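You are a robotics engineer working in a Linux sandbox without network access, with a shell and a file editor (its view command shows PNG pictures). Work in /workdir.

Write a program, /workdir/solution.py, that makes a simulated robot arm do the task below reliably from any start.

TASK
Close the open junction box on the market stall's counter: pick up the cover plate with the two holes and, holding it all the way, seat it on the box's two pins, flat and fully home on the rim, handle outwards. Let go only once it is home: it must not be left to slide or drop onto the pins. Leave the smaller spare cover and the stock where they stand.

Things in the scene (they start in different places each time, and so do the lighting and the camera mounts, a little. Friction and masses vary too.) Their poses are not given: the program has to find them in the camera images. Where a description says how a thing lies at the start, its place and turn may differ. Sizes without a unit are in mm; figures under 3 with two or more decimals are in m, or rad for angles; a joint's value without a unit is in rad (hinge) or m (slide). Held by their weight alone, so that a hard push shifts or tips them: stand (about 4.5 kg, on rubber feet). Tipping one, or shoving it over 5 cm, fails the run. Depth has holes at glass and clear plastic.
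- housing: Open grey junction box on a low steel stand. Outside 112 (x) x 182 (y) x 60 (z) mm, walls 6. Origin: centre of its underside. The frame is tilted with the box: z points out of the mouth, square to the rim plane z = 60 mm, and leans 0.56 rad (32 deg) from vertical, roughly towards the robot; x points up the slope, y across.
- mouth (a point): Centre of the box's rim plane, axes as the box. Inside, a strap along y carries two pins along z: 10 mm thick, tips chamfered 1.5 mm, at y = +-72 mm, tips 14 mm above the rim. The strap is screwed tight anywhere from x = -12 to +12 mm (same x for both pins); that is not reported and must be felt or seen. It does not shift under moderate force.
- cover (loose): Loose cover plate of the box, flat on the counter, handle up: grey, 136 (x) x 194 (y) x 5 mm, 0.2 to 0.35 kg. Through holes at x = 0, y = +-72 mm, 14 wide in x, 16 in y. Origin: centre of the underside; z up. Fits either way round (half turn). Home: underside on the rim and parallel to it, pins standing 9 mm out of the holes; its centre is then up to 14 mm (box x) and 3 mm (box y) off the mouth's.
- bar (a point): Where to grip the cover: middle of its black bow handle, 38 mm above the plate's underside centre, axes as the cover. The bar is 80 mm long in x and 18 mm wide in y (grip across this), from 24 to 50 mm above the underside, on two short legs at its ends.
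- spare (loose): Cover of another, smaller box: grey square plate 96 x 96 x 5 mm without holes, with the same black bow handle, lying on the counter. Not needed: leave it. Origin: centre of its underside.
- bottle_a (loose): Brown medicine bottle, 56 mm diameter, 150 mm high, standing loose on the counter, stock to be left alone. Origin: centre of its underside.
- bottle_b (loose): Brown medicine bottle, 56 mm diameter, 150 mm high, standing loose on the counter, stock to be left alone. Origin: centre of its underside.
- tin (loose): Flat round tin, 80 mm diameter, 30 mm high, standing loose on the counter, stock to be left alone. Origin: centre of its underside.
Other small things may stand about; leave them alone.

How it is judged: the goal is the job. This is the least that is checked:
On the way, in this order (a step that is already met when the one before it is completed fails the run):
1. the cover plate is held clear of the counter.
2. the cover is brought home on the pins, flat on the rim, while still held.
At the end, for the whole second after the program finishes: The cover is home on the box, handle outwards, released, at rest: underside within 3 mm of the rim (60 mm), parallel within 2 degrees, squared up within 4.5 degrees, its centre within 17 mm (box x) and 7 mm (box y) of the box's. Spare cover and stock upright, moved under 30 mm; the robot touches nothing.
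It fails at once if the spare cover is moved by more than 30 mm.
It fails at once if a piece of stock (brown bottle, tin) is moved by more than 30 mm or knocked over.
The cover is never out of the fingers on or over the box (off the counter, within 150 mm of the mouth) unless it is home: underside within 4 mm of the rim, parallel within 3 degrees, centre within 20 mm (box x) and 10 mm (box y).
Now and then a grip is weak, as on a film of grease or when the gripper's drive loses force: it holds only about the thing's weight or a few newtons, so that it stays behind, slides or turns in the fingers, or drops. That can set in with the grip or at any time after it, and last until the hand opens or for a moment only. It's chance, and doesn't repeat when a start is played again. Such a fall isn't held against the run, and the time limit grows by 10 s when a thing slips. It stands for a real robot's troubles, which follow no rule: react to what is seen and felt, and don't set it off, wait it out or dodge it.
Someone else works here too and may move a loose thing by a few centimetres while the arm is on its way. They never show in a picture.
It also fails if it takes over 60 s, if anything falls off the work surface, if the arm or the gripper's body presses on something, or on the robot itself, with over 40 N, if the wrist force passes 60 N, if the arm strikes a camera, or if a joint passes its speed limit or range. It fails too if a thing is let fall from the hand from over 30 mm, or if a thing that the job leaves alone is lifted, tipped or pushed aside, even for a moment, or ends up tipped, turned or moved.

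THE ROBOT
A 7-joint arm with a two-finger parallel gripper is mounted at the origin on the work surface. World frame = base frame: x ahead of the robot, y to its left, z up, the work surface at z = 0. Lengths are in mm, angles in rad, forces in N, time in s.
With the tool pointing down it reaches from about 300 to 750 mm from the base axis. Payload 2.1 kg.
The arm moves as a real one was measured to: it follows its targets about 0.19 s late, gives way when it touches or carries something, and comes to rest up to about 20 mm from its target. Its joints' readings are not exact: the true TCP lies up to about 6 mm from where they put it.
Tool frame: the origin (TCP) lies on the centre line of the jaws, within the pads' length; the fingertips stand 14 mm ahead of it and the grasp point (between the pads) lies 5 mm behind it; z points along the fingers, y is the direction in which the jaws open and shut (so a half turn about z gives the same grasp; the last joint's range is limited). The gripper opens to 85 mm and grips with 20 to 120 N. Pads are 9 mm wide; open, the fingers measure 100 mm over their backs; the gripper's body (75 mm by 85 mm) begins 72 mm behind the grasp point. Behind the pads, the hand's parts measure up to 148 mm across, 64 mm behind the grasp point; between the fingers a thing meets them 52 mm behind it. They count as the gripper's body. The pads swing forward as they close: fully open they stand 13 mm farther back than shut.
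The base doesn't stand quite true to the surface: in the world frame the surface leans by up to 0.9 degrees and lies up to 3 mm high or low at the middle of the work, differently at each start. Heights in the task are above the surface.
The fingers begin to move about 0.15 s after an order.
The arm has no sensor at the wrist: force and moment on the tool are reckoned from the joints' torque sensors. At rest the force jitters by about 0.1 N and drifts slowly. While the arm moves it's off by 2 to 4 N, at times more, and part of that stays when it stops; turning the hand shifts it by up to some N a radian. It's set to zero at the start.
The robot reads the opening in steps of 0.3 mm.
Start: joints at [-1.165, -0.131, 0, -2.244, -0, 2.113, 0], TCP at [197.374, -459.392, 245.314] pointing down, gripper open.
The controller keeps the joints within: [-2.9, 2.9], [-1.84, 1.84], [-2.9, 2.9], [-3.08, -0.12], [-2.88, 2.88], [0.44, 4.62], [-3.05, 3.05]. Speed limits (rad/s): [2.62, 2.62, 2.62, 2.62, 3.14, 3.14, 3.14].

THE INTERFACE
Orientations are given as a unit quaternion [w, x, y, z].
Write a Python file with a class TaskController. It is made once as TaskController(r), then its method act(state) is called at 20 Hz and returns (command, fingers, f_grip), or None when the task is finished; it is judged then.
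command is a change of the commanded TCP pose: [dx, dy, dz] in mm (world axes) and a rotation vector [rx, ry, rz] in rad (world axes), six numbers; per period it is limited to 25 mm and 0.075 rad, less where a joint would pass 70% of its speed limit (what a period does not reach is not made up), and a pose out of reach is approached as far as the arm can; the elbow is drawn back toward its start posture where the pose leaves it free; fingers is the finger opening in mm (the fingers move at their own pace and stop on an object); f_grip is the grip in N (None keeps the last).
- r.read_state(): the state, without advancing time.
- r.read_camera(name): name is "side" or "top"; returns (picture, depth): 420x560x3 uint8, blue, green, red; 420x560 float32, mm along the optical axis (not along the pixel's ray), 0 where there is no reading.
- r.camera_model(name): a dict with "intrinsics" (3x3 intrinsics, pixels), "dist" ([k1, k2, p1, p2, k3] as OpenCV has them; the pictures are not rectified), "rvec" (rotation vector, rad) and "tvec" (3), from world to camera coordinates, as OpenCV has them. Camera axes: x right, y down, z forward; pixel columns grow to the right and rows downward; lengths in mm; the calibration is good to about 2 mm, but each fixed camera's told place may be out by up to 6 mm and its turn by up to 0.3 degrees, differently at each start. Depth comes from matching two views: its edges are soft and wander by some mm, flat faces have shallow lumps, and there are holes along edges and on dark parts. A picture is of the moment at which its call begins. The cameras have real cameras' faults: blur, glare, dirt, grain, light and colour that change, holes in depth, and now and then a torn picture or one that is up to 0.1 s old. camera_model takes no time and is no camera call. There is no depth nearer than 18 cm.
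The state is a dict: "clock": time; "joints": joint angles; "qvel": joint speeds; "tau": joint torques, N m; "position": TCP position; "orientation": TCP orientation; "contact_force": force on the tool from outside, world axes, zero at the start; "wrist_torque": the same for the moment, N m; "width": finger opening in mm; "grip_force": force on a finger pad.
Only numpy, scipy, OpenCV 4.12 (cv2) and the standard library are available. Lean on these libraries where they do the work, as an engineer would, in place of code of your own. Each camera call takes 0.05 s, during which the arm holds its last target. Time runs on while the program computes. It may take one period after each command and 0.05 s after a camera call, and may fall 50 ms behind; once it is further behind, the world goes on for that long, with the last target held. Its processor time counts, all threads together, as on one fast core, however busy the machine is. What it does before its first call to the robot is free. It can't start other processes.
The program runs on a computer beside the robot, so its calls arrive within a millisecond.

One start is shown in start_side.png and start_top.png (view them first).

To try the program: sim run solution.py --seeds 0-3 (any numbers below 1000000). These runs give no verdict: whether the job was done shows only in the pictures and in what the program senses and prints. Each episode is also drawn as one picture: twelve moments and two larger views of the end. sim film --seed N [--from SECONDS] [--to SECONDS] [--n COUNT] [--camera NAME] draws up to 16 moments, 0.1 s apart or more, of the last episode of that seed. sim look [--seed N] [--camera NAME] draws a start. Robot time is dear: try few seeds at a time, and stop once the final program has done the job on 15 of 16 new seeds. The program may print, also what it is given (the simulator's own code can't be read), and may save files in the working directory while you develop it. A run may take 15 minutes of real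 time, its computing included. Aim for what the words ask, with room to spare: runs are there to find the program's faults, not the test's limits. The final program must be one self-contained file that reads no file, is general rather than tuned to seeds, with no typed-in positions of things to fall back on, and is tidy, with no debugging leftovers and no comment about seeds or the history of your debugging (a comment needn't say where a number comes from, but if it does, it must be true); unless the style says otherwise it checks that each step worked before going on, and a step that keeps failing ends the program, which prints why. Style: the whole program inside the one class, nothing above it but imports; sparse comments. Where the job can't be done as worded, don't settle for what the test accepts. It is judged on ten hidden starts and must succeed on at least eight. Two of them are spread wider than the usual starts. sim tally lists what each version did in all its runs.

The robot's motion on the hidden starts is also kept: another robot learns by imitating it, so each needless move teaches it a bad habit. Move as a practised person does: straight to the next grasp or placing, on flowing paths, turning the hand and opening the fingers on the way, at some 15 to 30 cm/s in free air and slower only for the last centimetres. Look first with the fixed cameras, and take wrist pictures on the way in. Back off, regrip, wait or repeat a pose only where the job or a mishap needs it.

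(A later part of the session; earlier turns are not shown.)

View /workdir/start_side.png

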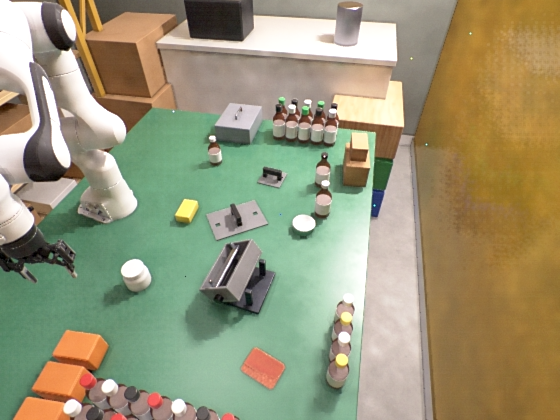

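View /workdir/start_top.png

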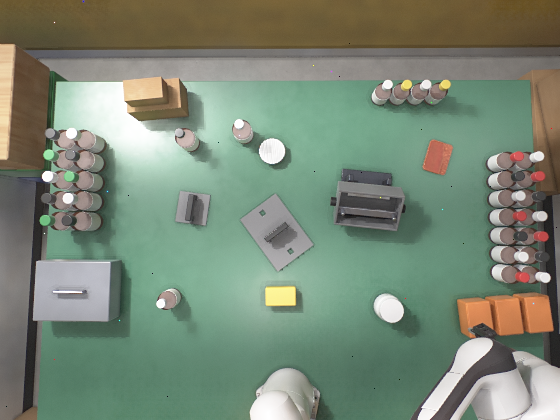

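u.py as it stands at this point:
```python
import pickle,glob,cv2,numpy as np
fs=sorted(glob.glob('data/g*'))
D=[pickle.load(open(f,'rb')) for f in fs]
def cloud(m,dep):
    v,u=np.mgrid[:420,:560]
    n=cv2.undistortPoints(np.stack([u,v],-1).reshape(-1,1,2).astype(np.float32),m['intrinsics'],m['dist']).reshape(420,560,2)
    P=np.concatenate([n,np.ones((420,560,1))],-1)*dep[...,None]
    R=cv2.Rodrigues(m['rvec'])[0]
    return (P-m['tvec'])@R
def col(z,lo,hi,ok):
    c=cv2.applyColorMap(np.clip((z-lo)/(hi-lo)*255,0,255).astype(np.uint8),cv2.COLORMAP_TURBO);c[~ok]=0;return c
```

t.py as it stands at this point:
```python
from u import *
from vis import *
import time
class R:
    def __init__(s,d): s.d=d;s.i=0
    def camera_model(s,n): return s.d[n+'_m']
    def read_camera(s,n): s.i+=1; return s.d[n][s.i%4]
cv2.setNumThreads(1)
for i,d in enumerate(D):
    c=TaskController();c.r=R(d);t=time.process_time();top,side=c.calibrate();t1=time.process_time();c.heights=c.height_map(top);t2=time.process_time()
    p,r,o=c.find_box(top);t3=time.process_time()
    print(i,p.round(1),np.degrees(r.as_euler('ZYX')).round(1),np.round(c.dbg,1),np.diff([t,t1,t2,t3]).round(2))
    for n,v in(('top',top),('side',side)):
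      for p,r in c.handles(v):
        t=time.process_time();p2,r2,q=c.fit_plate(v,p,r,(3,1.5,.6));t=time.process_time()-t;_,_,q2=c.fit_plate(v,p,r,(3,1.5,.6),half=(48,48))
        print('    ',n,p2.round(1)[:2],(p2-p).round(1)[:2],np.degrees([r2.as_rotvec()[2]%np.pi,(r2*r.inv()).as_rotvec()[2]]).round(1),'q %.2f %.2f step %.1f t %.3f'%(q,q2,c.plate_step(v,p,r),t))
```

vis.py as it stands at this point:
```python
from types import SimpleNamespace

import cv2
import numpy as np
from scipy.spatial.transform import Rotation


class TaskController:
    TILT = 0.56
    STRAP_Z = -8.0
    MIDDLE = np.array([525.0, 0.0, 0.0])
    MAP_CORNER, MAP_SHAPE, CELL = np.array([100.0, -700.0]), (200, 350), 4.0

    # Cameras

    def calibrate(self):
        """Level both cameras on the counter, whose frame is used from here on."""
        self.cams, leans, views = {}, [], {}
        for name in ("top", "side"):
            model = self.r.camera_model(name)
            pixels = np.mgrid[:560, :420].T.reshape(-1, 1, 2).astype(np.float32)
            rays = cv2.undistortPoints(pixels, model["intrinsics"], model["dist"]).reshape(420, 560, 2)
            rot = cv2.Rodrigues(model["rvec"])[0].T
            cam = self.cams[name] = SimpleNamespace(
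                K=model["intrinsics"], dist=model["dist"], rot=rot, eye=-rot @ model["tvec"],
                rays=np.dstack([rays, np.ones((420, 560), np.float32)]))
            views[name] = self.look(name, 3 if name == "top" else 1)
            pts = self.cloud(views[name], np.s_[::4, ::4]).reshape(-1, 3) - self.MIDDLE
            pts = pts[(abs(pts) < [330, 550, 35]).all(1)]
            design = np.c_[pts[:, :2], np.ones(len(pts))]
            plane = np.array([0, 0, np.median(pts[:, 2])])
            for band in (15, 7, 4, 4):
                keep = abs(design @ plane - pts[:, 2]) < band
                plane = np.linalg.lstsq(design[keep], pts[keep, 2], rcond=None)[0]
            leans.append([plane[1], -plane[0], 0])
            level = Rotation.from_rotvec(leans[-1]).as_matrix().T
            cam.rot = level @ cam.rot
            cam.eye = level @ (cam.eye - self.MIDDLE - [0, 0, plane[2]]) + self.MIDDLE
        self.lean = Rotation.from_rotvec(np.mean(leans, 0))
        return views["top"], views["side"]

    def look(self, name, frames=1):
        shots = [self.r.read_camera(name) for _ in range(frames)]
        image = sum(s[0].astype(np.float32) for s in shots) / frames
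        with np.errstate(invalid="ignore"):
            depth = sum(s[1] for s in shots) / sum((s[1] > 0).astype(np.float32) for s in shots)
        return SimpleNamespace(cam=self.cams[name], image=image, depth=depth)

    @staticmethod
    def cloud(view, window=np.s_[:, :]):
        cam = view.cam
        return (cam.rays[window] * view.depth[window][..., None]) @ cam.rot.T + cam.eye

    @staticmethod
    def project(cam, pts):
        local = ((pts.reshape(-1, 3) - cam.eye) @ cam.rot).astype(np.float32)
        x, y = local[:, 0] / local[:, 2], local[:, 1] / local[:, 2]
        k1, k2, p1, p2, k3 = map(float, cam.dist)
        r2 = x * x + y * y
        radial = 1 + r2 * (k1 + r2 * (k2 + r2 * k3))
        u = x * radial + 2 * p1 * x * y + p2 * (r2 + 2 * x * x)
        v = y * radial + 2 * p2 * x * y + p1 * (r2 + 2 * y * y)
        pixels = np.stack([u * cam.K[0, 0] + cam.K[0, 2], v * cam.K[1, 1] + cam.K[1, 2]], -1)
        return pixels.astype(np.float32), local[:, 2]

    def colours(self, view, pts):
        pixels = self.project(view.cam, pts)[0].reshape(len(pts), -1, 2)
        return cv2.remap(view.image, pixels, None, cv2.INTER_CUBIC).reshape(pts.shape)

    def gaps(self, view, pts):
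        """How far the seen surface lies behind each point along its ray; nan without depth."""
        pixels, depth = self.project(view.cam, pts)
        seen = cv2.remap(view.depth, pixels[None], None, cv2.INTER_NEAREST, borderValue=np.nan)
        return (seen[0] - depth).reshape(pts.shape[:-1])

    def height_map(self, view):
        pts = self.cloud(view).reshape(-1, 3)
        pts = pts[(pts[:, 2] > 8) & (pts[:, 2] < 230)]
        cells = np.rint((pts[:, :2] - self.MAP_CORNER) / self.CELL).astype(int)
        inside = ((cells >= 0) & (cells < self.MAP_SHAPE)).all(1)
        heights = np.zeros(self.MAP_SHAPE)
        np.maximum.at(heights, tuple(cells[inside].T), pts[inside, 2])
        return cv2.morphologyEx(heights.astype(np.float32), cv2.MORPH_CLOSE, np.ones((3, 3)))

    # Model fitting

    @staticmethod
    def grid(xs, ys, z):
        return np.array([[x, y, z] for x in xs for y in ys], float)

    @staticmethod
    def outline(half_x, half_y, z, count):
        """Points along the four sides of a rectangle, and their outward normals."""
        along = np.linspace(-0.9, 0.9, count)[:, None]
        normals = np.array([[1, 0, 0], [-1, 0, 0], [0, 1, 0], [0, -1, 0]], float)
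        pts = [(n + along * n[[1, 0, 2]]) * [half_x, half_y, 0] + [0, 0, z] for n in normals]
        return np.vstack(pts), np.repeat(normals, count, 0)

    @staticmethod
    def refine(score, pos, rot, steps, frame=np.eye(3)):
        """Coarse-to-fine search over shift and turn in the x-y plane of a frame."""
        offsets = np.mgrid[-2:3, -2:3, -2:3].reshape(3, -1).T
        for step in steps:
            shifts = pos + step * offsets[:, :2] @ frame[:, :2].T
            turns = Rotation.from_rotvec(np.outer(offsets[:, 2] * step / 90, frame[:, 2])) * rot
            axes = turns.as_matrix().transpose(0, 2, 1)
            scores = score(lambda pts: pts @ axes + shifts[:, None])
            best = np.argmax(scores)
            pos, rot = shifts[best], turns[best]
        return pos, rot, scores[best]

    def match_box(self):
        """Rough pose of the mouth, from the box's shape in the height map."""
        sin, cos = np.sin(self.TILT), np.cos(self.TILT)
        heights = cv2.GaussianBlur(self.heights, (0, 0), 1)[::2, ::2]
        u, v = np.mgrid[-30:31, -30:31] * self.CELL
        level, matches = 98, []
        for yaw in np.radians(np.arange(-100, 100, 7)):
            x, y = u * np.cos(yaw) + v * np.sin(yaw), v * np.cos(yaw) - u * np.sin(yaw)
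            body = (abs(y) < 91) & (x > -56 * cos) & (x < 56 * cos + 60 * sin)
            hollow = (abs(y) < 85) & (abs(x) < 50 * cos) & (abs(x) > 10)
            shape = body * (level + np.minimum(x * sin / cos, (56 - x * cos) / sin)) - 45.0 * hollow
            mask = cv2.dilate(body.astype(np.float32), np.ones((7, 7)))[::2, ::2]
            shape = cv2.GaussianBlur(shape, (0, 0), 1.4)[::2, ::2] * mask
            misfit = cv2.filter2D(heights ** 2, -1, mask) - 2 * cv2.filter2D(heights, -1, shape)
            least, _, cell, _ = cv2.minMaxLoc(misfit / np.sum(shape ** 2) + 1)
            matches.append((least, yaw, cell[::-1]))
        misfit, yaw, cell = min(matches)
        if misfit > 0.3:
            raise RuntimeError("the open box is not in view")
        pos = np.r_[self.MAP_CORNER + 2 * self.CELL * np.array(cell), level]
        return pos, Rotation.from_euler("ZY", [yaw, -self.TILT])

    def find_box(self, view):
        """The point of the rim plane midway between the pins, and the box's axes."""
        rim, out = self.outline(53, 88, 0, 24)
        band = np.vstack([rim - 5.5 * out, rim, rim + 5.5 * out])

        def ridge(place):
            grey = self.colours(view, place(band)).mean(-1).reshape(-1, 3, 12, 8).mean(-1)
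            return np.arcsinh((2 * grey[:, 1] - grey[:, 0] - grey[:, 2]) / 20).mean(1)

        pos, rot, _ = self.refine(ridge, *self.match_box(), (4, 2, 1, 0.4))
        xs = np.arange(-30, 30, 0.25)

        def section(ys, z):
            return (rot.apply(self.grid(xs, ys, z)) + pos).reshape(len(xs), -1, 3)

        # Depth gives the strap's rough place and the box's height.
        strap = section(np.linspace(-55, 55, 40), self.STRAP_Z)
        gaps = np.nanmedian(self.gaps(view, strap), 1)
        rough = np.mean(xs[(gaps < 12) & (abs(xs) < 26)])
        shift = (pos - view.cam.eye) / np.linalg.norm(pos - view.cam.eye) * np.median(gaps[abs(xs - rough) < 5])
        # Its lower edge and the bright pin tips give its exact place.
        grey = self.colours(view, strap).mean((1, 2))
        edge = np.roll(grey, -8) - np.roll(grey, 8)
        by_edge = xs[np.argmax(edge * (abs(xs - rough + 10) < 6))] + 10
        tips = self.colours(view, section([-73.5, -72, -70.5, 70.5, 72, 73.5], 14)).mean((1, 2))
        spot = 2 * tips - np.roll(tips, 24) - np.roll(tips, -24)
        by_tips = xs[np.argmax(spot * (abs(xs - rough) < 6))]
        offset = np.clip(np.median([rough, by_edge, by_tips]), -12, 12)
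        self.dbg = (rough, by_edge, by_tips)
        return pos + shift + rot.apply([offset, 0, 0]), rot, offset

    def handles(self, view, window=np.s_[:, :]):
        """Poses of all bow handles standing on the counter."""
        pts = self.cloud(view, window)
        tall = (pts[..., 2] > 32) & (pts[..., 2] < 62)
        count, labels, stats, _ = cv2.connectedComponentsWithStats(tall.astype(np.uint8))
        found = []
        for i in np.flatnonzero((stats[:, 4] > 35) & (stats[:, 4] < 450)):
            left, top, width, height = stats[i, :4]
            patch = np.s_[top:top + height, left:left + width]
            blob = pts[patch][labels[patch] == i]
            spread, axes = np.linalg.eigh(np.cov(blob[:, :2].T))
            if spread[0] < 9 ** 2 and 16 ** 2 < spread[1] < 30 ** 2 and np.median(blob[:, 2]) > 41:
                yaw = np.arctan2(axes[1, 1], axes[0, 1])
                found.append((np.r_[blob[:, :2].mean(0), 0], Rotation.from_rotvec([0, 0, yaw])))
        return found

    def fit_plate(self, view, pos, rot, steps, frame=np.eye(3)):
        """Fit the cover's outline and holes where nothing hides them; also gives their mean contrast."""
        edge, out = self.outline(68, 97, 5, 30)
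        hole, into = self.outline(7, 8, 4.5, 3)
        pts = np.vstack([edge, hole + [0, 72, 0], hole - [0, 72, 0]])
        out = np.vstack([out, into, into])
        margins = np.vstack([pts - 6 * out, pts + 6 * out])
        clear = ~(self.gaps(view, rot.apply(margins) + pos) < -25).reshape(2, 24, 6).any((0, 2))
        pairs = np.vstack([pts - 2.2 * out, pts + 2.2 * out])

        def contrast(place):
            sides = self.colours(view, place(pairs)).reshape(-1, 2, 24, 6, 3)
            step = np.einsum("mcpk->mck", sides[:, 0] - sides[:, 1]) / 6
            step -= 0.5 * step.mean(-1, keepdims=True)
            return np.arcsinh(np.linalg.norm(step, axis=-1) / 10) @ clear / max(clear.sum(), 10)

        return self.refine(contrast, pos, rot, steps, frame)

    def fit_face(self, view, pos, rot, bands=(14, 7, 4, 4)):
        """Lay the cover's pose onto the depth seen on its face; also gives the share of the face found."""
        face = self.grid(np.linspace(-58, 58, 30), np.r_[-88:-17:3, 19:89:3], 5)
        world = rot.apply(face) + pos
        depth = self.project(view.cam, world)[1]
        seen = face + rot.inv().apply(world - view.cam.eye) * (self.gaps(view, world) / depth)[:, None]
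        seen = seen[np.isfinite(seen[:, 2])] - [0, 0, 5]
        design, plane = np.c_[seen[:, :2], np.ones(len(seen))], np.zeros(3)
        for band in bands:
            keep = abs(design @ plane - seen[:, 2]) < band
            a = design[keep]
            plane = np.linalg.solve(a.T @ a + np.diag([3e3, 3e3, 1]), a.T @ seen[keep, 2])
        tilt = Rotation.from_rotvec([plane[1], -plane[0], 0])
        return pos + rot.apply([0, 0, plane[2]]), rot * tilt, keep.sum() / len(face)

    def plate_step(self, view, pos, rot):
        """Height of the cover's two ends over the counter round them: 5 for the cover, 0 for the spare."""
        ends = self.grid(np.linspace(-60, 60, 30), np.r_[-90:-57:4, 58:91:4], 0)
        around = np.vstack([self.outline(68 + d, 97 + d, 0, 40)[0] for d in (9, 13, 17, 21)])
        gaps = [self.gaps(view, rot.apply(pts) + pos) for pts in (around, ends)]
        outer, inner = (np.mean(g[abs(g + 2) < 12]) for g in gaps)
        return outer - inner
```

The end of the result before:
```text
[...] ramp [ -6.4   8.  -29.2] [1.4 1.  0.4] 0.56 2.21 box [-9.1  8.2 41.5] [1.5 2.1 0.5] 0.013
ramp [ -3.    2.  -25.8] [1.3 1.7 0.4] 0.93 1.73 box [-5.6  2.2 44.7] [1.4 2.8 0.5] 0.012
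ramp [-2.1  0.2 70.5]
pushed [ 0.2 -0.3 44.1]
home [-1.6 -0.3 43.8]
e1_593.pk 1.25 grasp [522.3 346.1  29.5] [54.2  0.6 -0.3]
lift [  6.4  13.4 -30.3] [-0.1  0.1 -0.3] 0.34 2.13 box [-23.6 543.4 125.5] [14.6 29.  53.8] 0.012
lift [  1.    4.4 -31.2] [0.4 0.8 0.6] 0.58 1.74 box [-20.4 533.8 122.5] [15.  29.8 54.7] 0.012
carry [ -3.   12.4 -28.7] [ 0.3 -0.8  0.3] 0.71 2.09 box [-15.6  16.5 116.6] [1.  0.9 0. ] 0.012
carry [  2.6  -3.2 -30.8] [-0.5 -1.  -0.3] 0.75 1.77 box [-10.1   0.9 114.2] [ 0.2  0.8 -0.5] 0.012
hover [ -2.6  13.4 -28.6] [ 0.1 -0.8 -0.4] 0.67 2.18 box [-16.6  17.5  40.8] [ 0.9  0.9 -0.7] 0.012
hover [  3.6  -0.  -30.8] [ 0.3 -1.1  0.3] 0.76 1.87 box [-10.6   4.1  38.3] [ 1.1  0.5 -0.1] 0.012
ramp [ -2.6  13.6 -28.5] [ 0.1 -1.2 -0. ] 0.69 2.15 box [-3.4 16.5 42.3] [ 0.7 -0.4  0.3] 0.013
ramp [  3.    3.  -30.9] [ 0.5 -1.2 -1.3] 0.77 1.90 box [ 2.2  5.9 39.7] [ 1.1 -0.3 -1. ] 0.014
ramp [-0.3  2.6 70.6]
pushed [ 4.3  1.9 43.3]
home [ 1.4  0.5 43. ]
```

```bash
cd /workdir; cat > solution.py <<'E'
from itertools import product
from types import SimpleNamespace

import cv2
import numpy as np
from scipy.spatial.transform import Rotation


class TaskController:
    """Picks up the cover and seats it on the junction box's pins.

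    Poses are (position, rotation) pairs in the counter's frame as the cameras see it. Motion is
    planned for the cover; `grip` is its pose in the tool frame, measured while it is carried.
    """

    class Mishap(Exception):
        """A step went wrong in a way that a new grasp may mend."""

    class Failure(Exception):
        """The job cannot go on."""

    UP = np.array([0.0, 0.0, 1.0])
    MID_REACH = np.array([525.0, 0.0, 0.0])
    MAP_CORNER, MAP_SHAPE, CELL = np.array([100.0, -700.0]), (200, 350), 4.0
    BOX_TILT, STRAP_Z, PIN_TIP, HOVER = 0.56, -7.5, 14.0, 22.0
    NOMINAL_GRIP = (np.array([0.0, 0.0, 33.0]), Rotation.from_rotvec([np.pi, 0, 0]))
    OPEN, SQUEEZE = 70.0, 100.0
    SPEED, ACCELERATION, TURN_RATE, LAG = 260.0, 600.0, 1.1, 0.2

    def __init__(self, r):
        cv2.setNumThreads(1)
        self.r = r
        self.job = self.run()
        self.lean = Rotation.identity()
        self.fingers, self.holding = 85.0, False
        self.grip = self.grip_seen = self.NOMINAL_GRIP
        self.trim = np.zeros(6)
        self.history, self.sightings = [], []
        self.state, self.dt, self.speed = None, 0.05, 0.0

    def act(self, state):
        if self.state:
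            self.dt = np.clip(state["clock"] - self.state["clock"], 0.05, 0.1)
        self.sense(state)
        try:
            return next(self.job, None)
        except self.Failure as failure:
            print("Stopped:", failure)
            return None

    # The job

    def run(self):
        self.survey()
        for _ in range(5):
            try:
                yield from self.reach()
                yield from self.grasp()
                yield from self.carry()
                yield from self.seat()
                yield from self.release()
                print("The cover is home.")
                return
            except self.Mishap as mishap:
                print(f"{self.state['clock']:.1f} s: {mishap}")
                yield from self.recover()
        raise self.Failure("five grasps in a row went wrong")

    def survey(self):
        top, side = self.calibrate()
        cover = self.spot_cover(top) or self.spot_cover(side)
        if cover is None:
            raise self.Failure("the cover is not in view")
        # Each camera is out by some mm: split the difference between them.
        other = self.spot_cover(side, cover, 30)
        half = (other[0] - cover[0]) * [0.5, 0.5, 0] if other else 0
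        top.cam.eye += half
        side.cam.eye -= half
        self.cover = self.free_spot = (cover[0] + half, cover[1])
        self.heights = self.height_map(top)
        self.seat_pose = self.find_box(top)
        footprint = self.cells(self.cover[1].apply(self.grid((-55, 55), (-55, 55), 0)) + self.cover[0])
        cv2.fillConvexPoly(self.heights, footprint[[0, 1, 3, 2], ::-1].astype(np.int32), 0)
        self.obstacles = cv2.dilate(self.heights, cv2.getStructuringElement(cv2.MORPH_ELLIPSE, (13, 13)))
        self.sense(self.state)
        self.command = self.parked = self.tool
        self.aim = self.compose(self.tool, self.grip)

    def reach(self):
        """Bring the open hand to the bar, following the cover if it is moved meanwhile."""
        self.fingers = self.OPEN
        looks, leave = [330, 210, 130, 80], self.aim[0][2] < 150
        for _ in range(6):
            self.cover = self.handier(self.cover)
            push = self.force
            for left in self.travel(self.cover, leave, 20):
                yield self.servo()
                if left < 60 and (self.force - push) @ self.cover[1].apply(self.UP) > 18:
                    raise self.Mishap("the fingers met something on the way to the bar")
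                if looks and left < looks[0]:
                    looks = [d for d in looks if d < left]
                    if self.cover_moved(("top", "side") if left > 160 else ("side", "top")):
                        leave = False
                        break
            else:
                return
        raise self.Failure("the cover keeps moving")

    def cover_moved(self, cameras):
        for name in cameras:
            seen = self.spot_cover(self.look(name), self.cover, 90)
            if seen:
                shift, turn = self.offset(self.cover, self.handier(seen, self.cover[1]))
                if np.linalg.norm(shift) < 8 and np.linalg.norm(turn) < 0.1:
                    return False
                self.cover = seen
                return True
        return False

    def handier(self, cover, near=None):
        """The cover's pose or its half turn, whichever needs less turning of the wrist."""
        def effort(rot):
            if near is not None:
                return (near.inv() * rot).magnitude()
            heading = rot.apply([1, 0, 0])[:2] @ cover[0][:2] / np.linalg.norm(cover[0][:2])
            return sum((end[1].inv() * rot).magnitude() for end in (self.aim, self.seat_pose)) + 9 * (heading < -0.8)

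        return cover[0], min((cover[1], cover[1] * Rotation.from_rotvec(np.pi * self.UP)), key=effort)

    def grasp(self):
        for _ in range(20):
            if np.linalg.norm(self.offset(self.cover, self.held())[0]) < 5:
                break
            yield self.servo()
        self.fingers = 0.0
        for _ in range(30):
            yield self.servo(trimmed=self.state["width"] > 45)
            if self.state["grip_force"] > 0.6 * self.SQUEEZE or self.state["width"] < 10:
                break
        if not 11 < self.state["width"] < 22:
            raise self.Mishap("the fingers did not close on the bar")
        self.holding, self.sightings = True, []

    def carry(self):
        """Lift the cover and bring it over the pins, measuring on the way how it sits in the hand."""
        pos, rot = self.seat_pose
        due = self.state["clock"] + 0.9
        for left in self.travel((pos + rot.apply(self.UP * self.HOVER), rot), True, 35):
            yield self.servo()
            if self.state["clock"] >= due:
                self.measure_grip(adopt=left < 260)
                due = self.state["clock"] + (0.45 if left > 260 else 0.17)

    def seat(self):
        """Line the holes up with the pins, lower the cover onto them and press it home."""
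        yield from self.line_up()
        height = yield from self.lower(9)
        if height > self.PIN_TIP - 4:
            yield from self.feel_for_pins()
            height = yield from self.lower(9)
        for lead in (15, 24):
            yield from self.lower(lead)
            if self.is_home():
                return
        raise self.Mishap("the cover did not go home")

    def line_up(self):
        for tick in range(70):
            shift, turn = self.offset(self.seat_pose, self.held())
            settled = np.linalg.norm(self.grip_seen[0] - self.grip[0]) < 0.5 and len(self.sightings) >= 3
            if settled and (abs(shift[:2]) < [1.0, 1.3]).all() and (abs(turn) < [0.015, 0.02, 0.008]).all():
                return
            yield self.servo()
            if tick % 4 == 0:
                self.measure_grip()
        if len(self.sightings) < 3 or np.linalg.norm(shift[:2]) > 4:
            raise self.Mishap("the cover could not be lined up with the pins")

    def lower(self, lead):
        """Go down along the pins until the cover stalls, aiming at most `lead` mm ahead of it."""
        heights = []
        while len(heights) < 7 or heights[-6] - heights[-1] > 0.4:
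            heights.append(self.offset(self.seat_pose, self.held())[0][2])
            aim = self.offset(self.seat_pose, self.aim)[0]
            aim[2] = max(aim[2] - 35 * self.dt, heights[-1] - lead)
            yield self.press(aim, steer=heights[-1] > self.PIN_TIP - 4)
            if heights[-1] < -20:
                raise self.Mishap("the cover met no rim")
        return heights[-1]

    def feel_for_pins(self):
        """Slide the cover over the pin tips in widening sweeps until it drops onto them."""
        self.measure_grip()
        aim = self.offset(self.seat_pose, self.aim)[0]
        for goal in ((6, 0), (-6, 0), (-6, 5), (6, 5), (6, -5), (-12, -5), (-12, 0), (12, 0)):
            for _ in range(120):
                place = self.offset(self.seat_pose, self.held())[0]
                if place[2] < self.PIN_TIP - 3.5:
                    return
                if np.linalg.norm(place[:2] - goal) < 2.5:
                    break
                way = goal - aim[:2]
                aim[:2] += way * min(1, 9 * self.dt / max(np.linalg.norm(way), 1e-6))
                aim[2] = place[2] - 7
                yield self.press(aim, steer=True)
        raise self.Mishap("the holes did not find the pins")

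    def press(self, aim, steer):
        pos, rot = self.seat_pose
        self.aim = (pos + rot.apply(aim), rot)
        return self.servo(trimmed=steer, free_axis=rot.apply(self.UP))

    def is_home(self):
        for _ in range(3):
            seen = self.fit_cover(self.look("top"), self.held())
            if seen:
                shift, turn = self.offset(self.seat_pose, seen)
                if (abs(shift) < [8, 8, 3.5]).all() and np.linalg.norm(turn[:2]) < 0.045:
                    return True
        return False

    def release(self):
        yield from self.let_go()
        yield from self.withdraw(75)
        if not any(self.lies_home(self.look("top")) for _ in range(3)):
            raise self.Mishap("the cover did not stay home")

    def lies_home(self, view):
        seen = self.fit_cover(view, self.seat_pose)
        return seen is not None and (abs(self.offset(self.seat_pose, seen)[0]) < [9, 9, 5]).all()

    def let_go(self):
        """Take the load off the arm's spring, so that the hand stays put as it opens."""
        self.holding = False
        self.aim, self.trim, self.history = self.held(), np.zeros(6), []
        for tick in range(30):
            if tick == 3:
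                self.fingers = self.OPEN
            yield self.servo(trimmed=False)
            if tick > 3 and self.state["width"] > 45:
                break
        else:
            raise self.Failure("the fingers did not open")
        self.grip = self.grip_seen = self.NOMINAL_GRIP
        self.aim = self.held()

    def withdraw(self, distance):
        pos, rot = self.aim
        for _ in self.follow(np.linspace(pos, pos + rot.apply(self.UP * distance), 20), rot):
            yield self.servo()
        for _ in range(3):
            yield self.servo()

    # Mishaps

    def recover(self):
        """Free the hand, then find the cover wherever it has come to lie."""
        if self.holding and self.state["width"] > 11:
            try:
                yield from self.put_down()
            except self.Mishap as mishap:
                print(f"{self.state['clock']:.1f} s: {mishap}")
        yield from self.let_go()
        yield from self.withdraw(np.clip(170 - self.aim[0][2], 10, 90))
        for backed_off in (False, False, True, True):
            if backed_off:
                for _ in self.travel(self.compose(self.parked, self.grip), True, 0):
                    yield self.servo()
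            for name in ("top", "side"):
                self.cover = self.spot_cover(self.look(name, 2), anywhere=True)
                if self.cover:
                    return
            for _ in range(6):
                yield self.servo()
        raise self.Failure("the cover does not lie where it can be seen and gripped")

    def put_down(self):
        """Return the cover to the place it came from."""
        pos, rot = self.free_spot
        rot = self.handier(self.free_spot, self.aim[1])[1]
        self.aim, self.speed = self.held(), 0.0
        for _ in self.travel((pos + 10 * self.UP, rot), True, 30):
            yield self.servo()
        for _ in range(40):
            if self.held()[0][2] - self.aim[0][2] > 15:
                break
            self.aim = (self.aim[0] - 40 * self.dt * self.UP, rot)
            yield self.servo(trimmed=False)

    def measure_grip(self, adopt=True):
        """See how the cover sits in the hand; a clear shift means that the grip is weak."""
        for name in ("top", "side", "top"):
            view = self.look(name)
            tool, nominal = self.tool, self.compose(self.tool, self.NOMINAL_GRIP)
            seen = self.fit_cover(view, self.held()) or self.fit_swung(view, nominal)
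            if seen:
                shift, turn = self.offset(nominal, seen)
                grip = (tool[1].inv().apply(seen[0] - tool[0]), tool[1].inv() * seen[1])
                break
            return
        slipped = np.linalg.norm(turn[:2]) > 0.15 or shift[2] < -16
        if slipped and self.suspect:
            self.grip_seen = grip
            raise self.Mishap("the cover has shifted in the fingers")
        self.suspect = slipped
        if adopt and not slipped:
            self.sightings = self.sightings[-4:] + [grip]
            if len(self.sightings) >= 2:
                places, turns = zip(*self.sightings)
                base = self.NOMINAL_GRIP[1]
                turn = np.median([(base.inv() * t).as_rotvec() for t in turns], 0)
                self.grip_seen = (np.median(places, 0), base * Rotation.from_rotvec(turn))

    # Arm

    @staticmethod
    def compose(a, b):
        return a[0] + a[1].apply(b[0]), a[1] * b[1]

    @staticmethod
    def offset(frame, pose):
        """Shift and turn of a pose from a frame, in that frame's axes."""
        back = frame[1].inv()
        return back.apply(pose[0] - frame[0]), (back * pose[1]).as_rotvec()

    def held(self):
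        return self.compose(self.tool, self.grip)

    def sense(self, state):
        self.state, level = state, self.lean.inv()
        self.tool = (level.apply(state["position"] - self.MID_REACH) + self.MID_REACH,
                     level * Rotation.from_quat(np.roll(state["orientation"], -1)))
        self.force = level.apply(state["contact_force"])

    def servo(self, trimmed=True, free_axis=np.zeros(3)):
        """One command towards `aim`. An integrating trim takes out the arm's sag and friction."""
        if self.holding and self.state["width"] < 10:
            raise self.Mishap("the cover has slipped out of the fingers")
        if np.linalg.norm(self.force) > 48:
            raise self.Failure("the hand is pressing too hard on something")
        blend = 6 * self.dt
        shift, turn = self.offset(self.grip, self.grip_seen)
        self.grip = self.compose(self.grip, (blend * shift, Rotation.from_rotvec(blend * turn)))
        rot = self.aim[1] * self.grip[1].inv()
        pos = self.aim[0] - rot.apply(self.grip[0])

        now = self.state["clock"]
        self.history = self.history[-9:] + [(now, pos, rot)]
        times, places, turns = zip(*self.history)
        errors = np.c_[places - self.tool[0], (Rotation.concatenate(turns) * self.tool[1].inv()).as_rotvec()]
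        error = np.array([np.interp(now - self.LAG, times, column) for column in errors.T])
        error[:3] -= free_axis * (free_axis @ error[:3])
        if trimmed:
            limit = np.repeat([30, 0.1], 3)
            self.trim = np.clip(self.trim + 3.2 * self.dt * error, -limit, limit)

        move = pos + self.trim[:3] - self.command[0]
        turn = (Rotation.from_rotvec(self.trim[3:]) * rot * self.command[1].inv()).as_rotvec()
        move *= 24.5 / max(np.linalg.norm(move), 24.5)
        turn *= 0.073 / max(np.linalg.norm(turn), 0.073)
        self.command = (self.command[0] + move, Rotation.from_rotvec(turn) * self.command[1])
        return np.r_[self.lean.apply(move), self.lean.apply(turn)], self.fingers, self.SQUEEZE

    def travel(self, goal, leave, slow):
        """Follow the shortest of a family of arched paths that clears what stands on the counter."""
        start, end = self.aim[0], goal[0]
        out, back = self.aim[1].apply(self.UP), goal[1].apply(self.UP)
        if self.holding:
            body = self.grid(np.linspace(-68, 68, 5), np.linspace(-97, 97, 7), 0)
        else:
            body = np.vstack([self.grid([0], (-42, 0, 42), 19), self.grid((-35, 35), (-70, 0, 70), 95)])
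        straight = min(slow + 25, max((start - end) @ back - 10, 25)) if not leave else slow + 25
        turn = (self.aim[1].inv() * goal[1]).as_rotvec()

        def cost(path):
            steps = np.diff(path, axis=0)
            turns = self.aim[1] * Rotation.from_rotvec(np.outer(self.turn_share(path, 25 * leave, straight), turn))
            pts = body @ turns.as_matrix().transpose(0, 2, 1) + path[:, None]
            below = self.obstacles[tuple(np.moveaxis(self.cells(pts), -1, 0))]
            depth = np.maximum(below + 28 - pts[..., 2], 0).max(1)
            return np.linalg.norm(steps, axis=1).sum() + depth[1:] @ np.linalg.norm(steps[:, :2], axis=1)

        rises = (60, 100, 150, 210) if leave else (0,)
        paths = [self.arch(start, out * rise, end, back * (straight + drop), back * straight, sweep)
                 for rise, drop, sweep in product(rises, (5, 45, 100, 160), (60, 170))]
        return self.follow(min(paths, key=cost), goal[1], 25 * leave, straight, slow)

    def arch(self, start, rise, end, drop, straight, sweep):
        """Up, across and down again, with rounded corners, keeping well out from the arm's base."""
        a, b = start + rise, end + drop
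        way = b - a
        inset = way * min(0.5, sweep / max(np.linalg.norm(way), 1e-6))
        middle = (a + b) / 2
        bulge = middle * [1, 1, 0] * max(420 / np.linalg.norm(middle[:2]) - 1, 0) * min(1, way @ way / 500 ** 2)
        u = np.linspace(0, 1, 14)[1:, None]

        def curve(p, q, r):
            return (1 - u) ** 2 * p + 2 * u * (1 - u) * q + u ** 2 * r

        path = np.vstack([start, curve(start, start + 0.12 * rise, start + 0.25 * rise)[3::3],
                          curve(start + 0.25 * rise, a, a + inset), curve(a + inset, middle, b - inset),
                          curve(b - inset, b, end + straight), end + straight * (1 - u)])
        across = np.clip((path - a)[:, :2] @ way[:2] / max(way[:2] @ way[:2], 1e-6), 0, 1)
        return path + np.sin(np.pi * across)[:, None] ** 2 * bulge

    @staticmethod
    def run_length(path):
        return np.r_[0, np.cumsum(np.linalg.norm(np.diff(path, axis=0), axis=1) + 1e-6)]

    def turn_share(self, path, after, before):
        run = self.run_length(path)
        u = np.clip((run - after) / max(run[-1] - after - before, 1e-3), 0, 1)
        return u * u * (3 - 2 * u)

    def follow(self, path, rot, after=0, before=0, slow=0):
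        """Move `aim` along a path, gently over its last `slow` mm; yields the length left."""
        coarse = self.run_length(path)
        run = np.linspace(0, coarse[-1], 150)
        path = np.stack([np.interp(run, coarse, column) for column in path.T], 1)
        start, step = self.aim[1], run[1]
        turn, share = (start.inv() * rot).as_rotvec(), self.turn_share(path, after, before)
        turning = np.gradient(share, step) * np.linalg.norm(turn)
        speed = np.minimum(self.SPEED, self.TURN_RATE / (turning + 1e-9))
        speed[run > run[-1] - slow] = np.minimum(speed[run > run[-1] - slow], 65)
        speed[0], speed[-1] = min(self.speed, speed[0]), 0
        for i in range(1, len(run)):
            speed[i] = min(speed[i], np.sqrt(speed[i - 1] ** 2 + 2 * self.ACCELERATION * step))
        for i in range(len(run) - 2, -1, -1):
            speed[i] = min(speed[i], np.sqrt(speed[i + 1] ** 2 + 1.4 * self.ACCELERATION * step))
        times = np.r_[0, np.cumsum(2 * step / (speed[1:] + speed[:-1]))]
        table, elapsed = np.c_[path, share, speed, run[-1] - run], 0
        while elapsed < times[-1]:
            elapsed += self.dt
            *pos, turned, self.speed, left = (np.interp(elapsed, times, column) for column in table.T)
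            self.aim = (np.array(pos), start * Rotation.from_rotvec(turned * turn))
            yield left

E
python3 - <<'E'
v=open('vis.py').read()
v=v[v.index("    # Cameras"):].replace("self.MIDDLE","self.MID_REACH").replace("self.TILT","self.BOX_TILT")
v=v.replace('raise RuntimeError','raise self.Failure').replace("        self.dbg = (rough, by_edge, by_tips)\n","").replace("rot.apply([offset, 0, 0]), rot, offset","rot.apply([offset, 0, 0]), rot")
v=v.replace('''"""The point of the rim plane midway between the pins, and the box's axes, and the strap's offset along x."""''','')
a=v.index("    def height_map");b=v.index("    # Model fitting")
v=v[:a]+'''    def cells(self, pts):
        cells = np.rint((pts[..., :2] - self.MAP_CORNER) / self.CELL).astype(int)
        return np.clip(cells, 0, np.array(self.MAP_SHAPE) - 1)

    def height_map(self, view):
        pts = self.cloud(view).reshape(-1, 3)
        pts = pts[(pts[:, 2] > 8) & (pts[:, 2] < 200)]
        heights = np.zeros(self.MAP_SHAPE)
        np.maximum.at(heights, tuple(self.cells(pts).T), pts[:, 2])
        return cv2.morphologyEx(heights.astype(np.float32), cv2.MORPH_CLOSE, np.ones((3, 3)))

'''+v[b:]
a=v.index("    def handles");b=v.index("    def fit_plate")
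v=v[:a]+'''    def handles(self, view, window):
        """Rough poses of the plates under all that looks like a bow handle."""
        pts = self.cloud(view, window)
        z = pts[..., 2].astype(np.float32)
        relief = z - cv2.morphologyEx(np.nan_to_num(z, nan=1e3), cv2.MORPH_OPEN, np.ones((15, 15)))
        tall = (relief > 30) & (z > 30) & (z < 210)
        _, labels, stats, _ = cv2.connectedComponentsWithStats(tall.astype(np.uint8))
        for i in np.flatnonzero((stats[:, 4] > 30) & (stats[:, 4] < 500)):
            left, top, width, height = stats[i, :4]
            patch = np.s_[max(top - 25, 0):top + height + 25, max(left - 25, 0):left + width + 25]
            bar = pts[patch][labels[patch] == i]
            centre = np.median(bar, 0)
            around = pts[patch][(relief[patch] < 12) & (np.linalg.norm(pts[patch] - centre, axis=-1) < 78)]
            if len(around) < 150:
                continue
            normal = np.linalg.eigh(np.cov(around.T))[1][:, 0]
            normal, base = normal * np.sign(normal[2]), around.mean(0)
            if normal[2] > 0.995 and base[2] < 9:
                normal, base = self.UP, 5 * self.UP
            rise = (bar - base) @ normal
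            foot = (bar - np.outer(rise + 5, normal))[rise > 0.7 * np.median(rise)]
            if normal[2] < 0.6 or not 33 < np.median(rise) < 52:
                continue
            spread, axes = np.linalg.eigh(np.cov(foot.T))
            if spread[1] < 9 ** 2 and 15 ** 2 < spread[2] < 30 ** 2:
                yield foot.mean(0), Rotation.from_matrix(np.c_[axes[:, 2], np.cross(normal, axes[:, 2]), normal])

    def spot_cover(self, view, near=None, reach=np.inf, anywhere=False):
        """Pose of the cover lying on the counter, or `anywhere` on other things; None if not seen."""
        window, guesses = np.s_[:, :], []
        if near:
            u, v = self.project(view.cam, near[0])[0][0].astype(int)
            window, guesses = np.s_[max(v - 70, 0):v + 70, max(u - 70, 0):u + 70], [near]
        best, most = None, 1.25
        for pos, rot in guesses + list(self.handles(view, window)):
            if not 230 < np.linalg.norm(pos[:2]) < 830 or (near and np.linalg.norm(pos - near[0]) > reach):
                continue
            if abs(pos[2]) < 0.1:
                *pose, evidence = self.fit_plate(view, pos, rot, (3, 1.5, 0.6))
                if evidence < 0.9:
                    pose = pos, rot
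                if not (near and pos is near[0]):
                    evidence += 0.2 * np.clip(self.plate_step(view, *pose), 0, 5)
            elif (anywhere or near) and pos[2] + 20 > self.heights[tuple(self.cells(pos))]:
                pose = self.fit_cover(view, (pos, rot))
                evidence = 2 if pose else 0
            else:
                continue
            if evidence > most:
                best, most = tuple(pose), evidence
        return best

    def fit_cover(self, view, pose):
        """The cover's full pose from a guess within some 15 mm; None if it is not there."""
        for bands, steps in (((14, 7, 4), (5, 2)), ((5, 4), (1, 0.4))):
            *pose, share = self.fit_face(view, *pose, bands)
            if share < 0.15:
                return None
            *pose, contrast = self.fit_plate(view, *pose, steps, pose[1].as_matrix())
        return tuple(pose) if contrast > 0.9 else None

    def fit_swung(self, view, nominal):
        """Look for the cover swung about the line between the pads."""
        pad = self.UP * 38
        swings = Rotation.from_rotvec(np.outer(np.arange(-0.75, 0.8, 0.25), [0, 1, 0]))
        poses = [self.compose(nominal, (pad - swing.apply(pad + self.UP * 5), swing)) for swing in swings]
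        fits = [self.fit_face(view, *pose, (12, 6, 4)) for pose in poses]
        return self.fit_cover(view, max(fits, key=lambda fit: fit[2])[:2])

'''+v[b:]
v=v.replace("bands=(14, 7, 4, 4)","bands").replace("outer, inner = (np.mean(g[abs(g + 2) < 12]) for g in gaps)\n        return outer - inner","outer, inner = (g[abs(g + 2) < 12] for g in gaps)\n        return outer.mean() - inner.mean() if min(len(outer), len(inner)) > 100 else 0")
s=open('solution.py').read()+v
a=s.index('        for name in ("top", "side", "top"):\n            view = self.look(name)');b=s.index("        slipped = np.linalg")
s=s[:a]+'''        view, tool = self.look("top"), self.tool
        nominal = self.compose(tool, self.NOMINAL_GRIP)
        seen = self.fit_cover(view, self.held()) or self.fit_swung(view, nominal)
        if seen is None:
            return
        shift, turn = self.offset(nominal, seen)
        grip = (tool[1].inv().apply(seen[0] - tool[0]), tool[1].inv() * seen[1])
'''+s[b:]
s=s.replace("self.holding, self.sightings = True, []","self.holding, self.suspect, self.sightings = True, False, []")
open('solution.py','w').write(s)
E
cat > t.py <<'E'
from u import *
from solution import *
import time,sys
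np.set_printoptions(precision=1,suppress=True,linewidth=200)
class R:
    def __init__(s,d): s.d=d;s.i=0
    def camera_model(s,n): return s.d[n+'_m']
    def read_camera(s,n): s.i+=1; return s.d[n][s.i%4]
for i,d in enumerate(D):
    c=TaskController(R(d));c.sense(d['st']);t=time.process_time();c.survey();t1=time.process_time()
    o=[]
    for n in('top','side'):
      v=c.look(n);t2=time.process_time();s=c.spot_cover(v,c.cover,90);t2=time.process_time()-t2
      m=c.spot_cover(v,(c.cover[0]+[30,-25,0],c.cover[1]),90);a=c.spot_cover(v,anywhere=True)
      o+=[None if x is None else (x[0]-c.cover[0])[:2] for x in(s,m,a)]+[round(t2,3)]
    print(i,c.cover[0],c.seat_pose[0],round(t1-t,2),*o)
    c.cover=c.handier(c.cover);P=[]
    for l in c.travel(c.cover,False,20):P.append(c.aim[0])
    n=len(P);c.holding=True;t=time.process_time();g=c.travel((c.seat_pose[0]+c.seat_pose[1].apply([0,0,22]),c.seat_pose[1]),True,35);t=time.process_time()-t
    for l in g:P.append(c.aim[0])
    P=np.array(P);print('   ',n/20,(len(P)-n)/20,'%.3f'%t,'maxz',P[n:,2].max().round(),'yaw',np.degrees(c.cover[1].as_rotvec()[2]).round())
    im=col(c.obstacles,0,200,c.obstacles>0);sd=np.zeros((70,350,3),np.uint8)
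    for k,p in enumerate(P):
        cv2.circle(im,tuple(int(x) for x in c.cells(p)[::-1]),1,(255,255,255) if k<n else (255,0,255));cv2.circle(sd,(int(c.cells(p)[1]),int(69-p[2]/4)),1,(255,255,255) if k<n else (255,0,255))
    d['im']=np.vstack([im,sd])
cv2.imwrite('a.png',np.vstack([np.hstack([d['im'] for d in D[i*4:i*4+4]]) for i in range(3)]))
E
python3 t.py
```

View /workdir/a.png

```text
0 [499.2 433.7   0. ] [ 572.8 -376.9  101.7] 0.24 [0.2 0.2] [0.2 0.2] [0.2 0.2] 0.019 [-0.3  0.7] [-0.3  0.7] [-0.3  0.7] 0.02
    4.55 4.4 0.010 maxz 172.0 yaw -81.0
1 [465.1 328.9   0. ] [ 412.  -389.4   97.1] 0.22 [ 0.  -0.1] [ 0.  -0.1] [ 0.  -0.1] 0.018 [ 0.2 -0.1] [ 0.2 -0.1] [ 0.2 -0.1] 0.02
    4.2 4.1 0.010 maxz 167.0 yaw 63.0
2 [528.3 346.9   0. ] [ 391.5 -209.8   99.6] 0.21 [0.  0.1] [0.  0.1] [0.  0.1] 0.018 [-0.1  0.1] [-0.1  0.1] [-0.1  0.1] 0.02
    4.35 3.6 0.010 maxz 170.0 yaw -52.0
3 [486.7 423.7   0. ] [ 536.9 -206.5   98.4] 0.21 [ 0.2 -0. ] [ 0.2 -0. ] [ 0.2 -0. ] 0.019 [-0.   0.1] [-0.   0.1] [-0.   0.1] 0.02
    4.9 3.7 0.010 maxz 168.0 yaw -44.0
4 [525.8 346.5   0. ] [ 596.8 -189.3   97.1] 0.2 [0.1 0.1] [0.1 0.1] [0.1 0.1] 0.017 [-0.4  0.2] [-0.4  0.2] [-0.4  0.2] 0.019
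    4.35 3.4 0.010 maxz 167.0 yaw 55.0
5 [546.9  43.4   0. ] [ 483.7 -354.8   93.9] 0.19 [-0.1  0.1] [-0.1  0.1] [-0.1  0.1] 0.016 [-1.4  1.9] [-1.4  1.9] [-1.4  1.9] 0.017
    3.3 2.9 0.009 maxz 164.0 yaw -17.0
6 [449.7 315.3   0. ] [ 615.4 -260.3   90.5] 0.19 [0.  0.3] [0.  0.3] [0.  0.3] 0.016 [0. 0.] None None 0.01
    4.15 3.55 0.009 maxz 161.0 yaw 22.0
7 [506.  125.7   0. ] [ 403.9 -231.6   93.3] 0.2 [0.2 0.2] [0.2 0.2] [0.2 0.2] 0.018 [-0.  -0.4] [-0.  -0.4] [-0.  -0.4] 0.018
    3.8 2.8 0.010 maxz 163.0 yaw -21.0
8 [544.7 -15.2   0. ] [ 533.3 -247.5   99.9] 0.19 [0.4 0. ] [0.4 0. ] [0.4 0. ] 0.018 [0.1 0.1] [0.1 0.1] [0.1 0.1] 0.018
    3.1 2.7 0.010 maxz 201.0 yaw -29.0
9 [501.2 327.    0. ] [ 531.4 -248.9   93.6] 0.2 [-0.2  0.3] [-0.2  0.3] [-0.2  0.3] 0.017 [0. 0.] None None 0.01
    4.25 3.5 0.010 maxz 164.0 yaw 40.0
10 [645.9 142.3   0. ] [ 492.1 -266.2  101. ] 0.21 [-0.1 -0.3] [-0.1 -0.3] [-0.1 -0.3] 0.019 [ 0. -0.] [ 0. -0.] [ 0. -0.] 0.022
    3.8 3.2 0.010 maxz 189.0 yaw -43.0
11 [579.1 120.6   0. ] [ 363.8 -342.    91.2] 0.22 [-0.1  0.1] [-0.1  0.1] [-0.1  0.1] 0.019 [-0.1 -0.3] [-0.1 -0.3] [-0.1 -0.3] 0.019
    3.75 3.35 0.010 maxz 161.0 yaw -70.0
```

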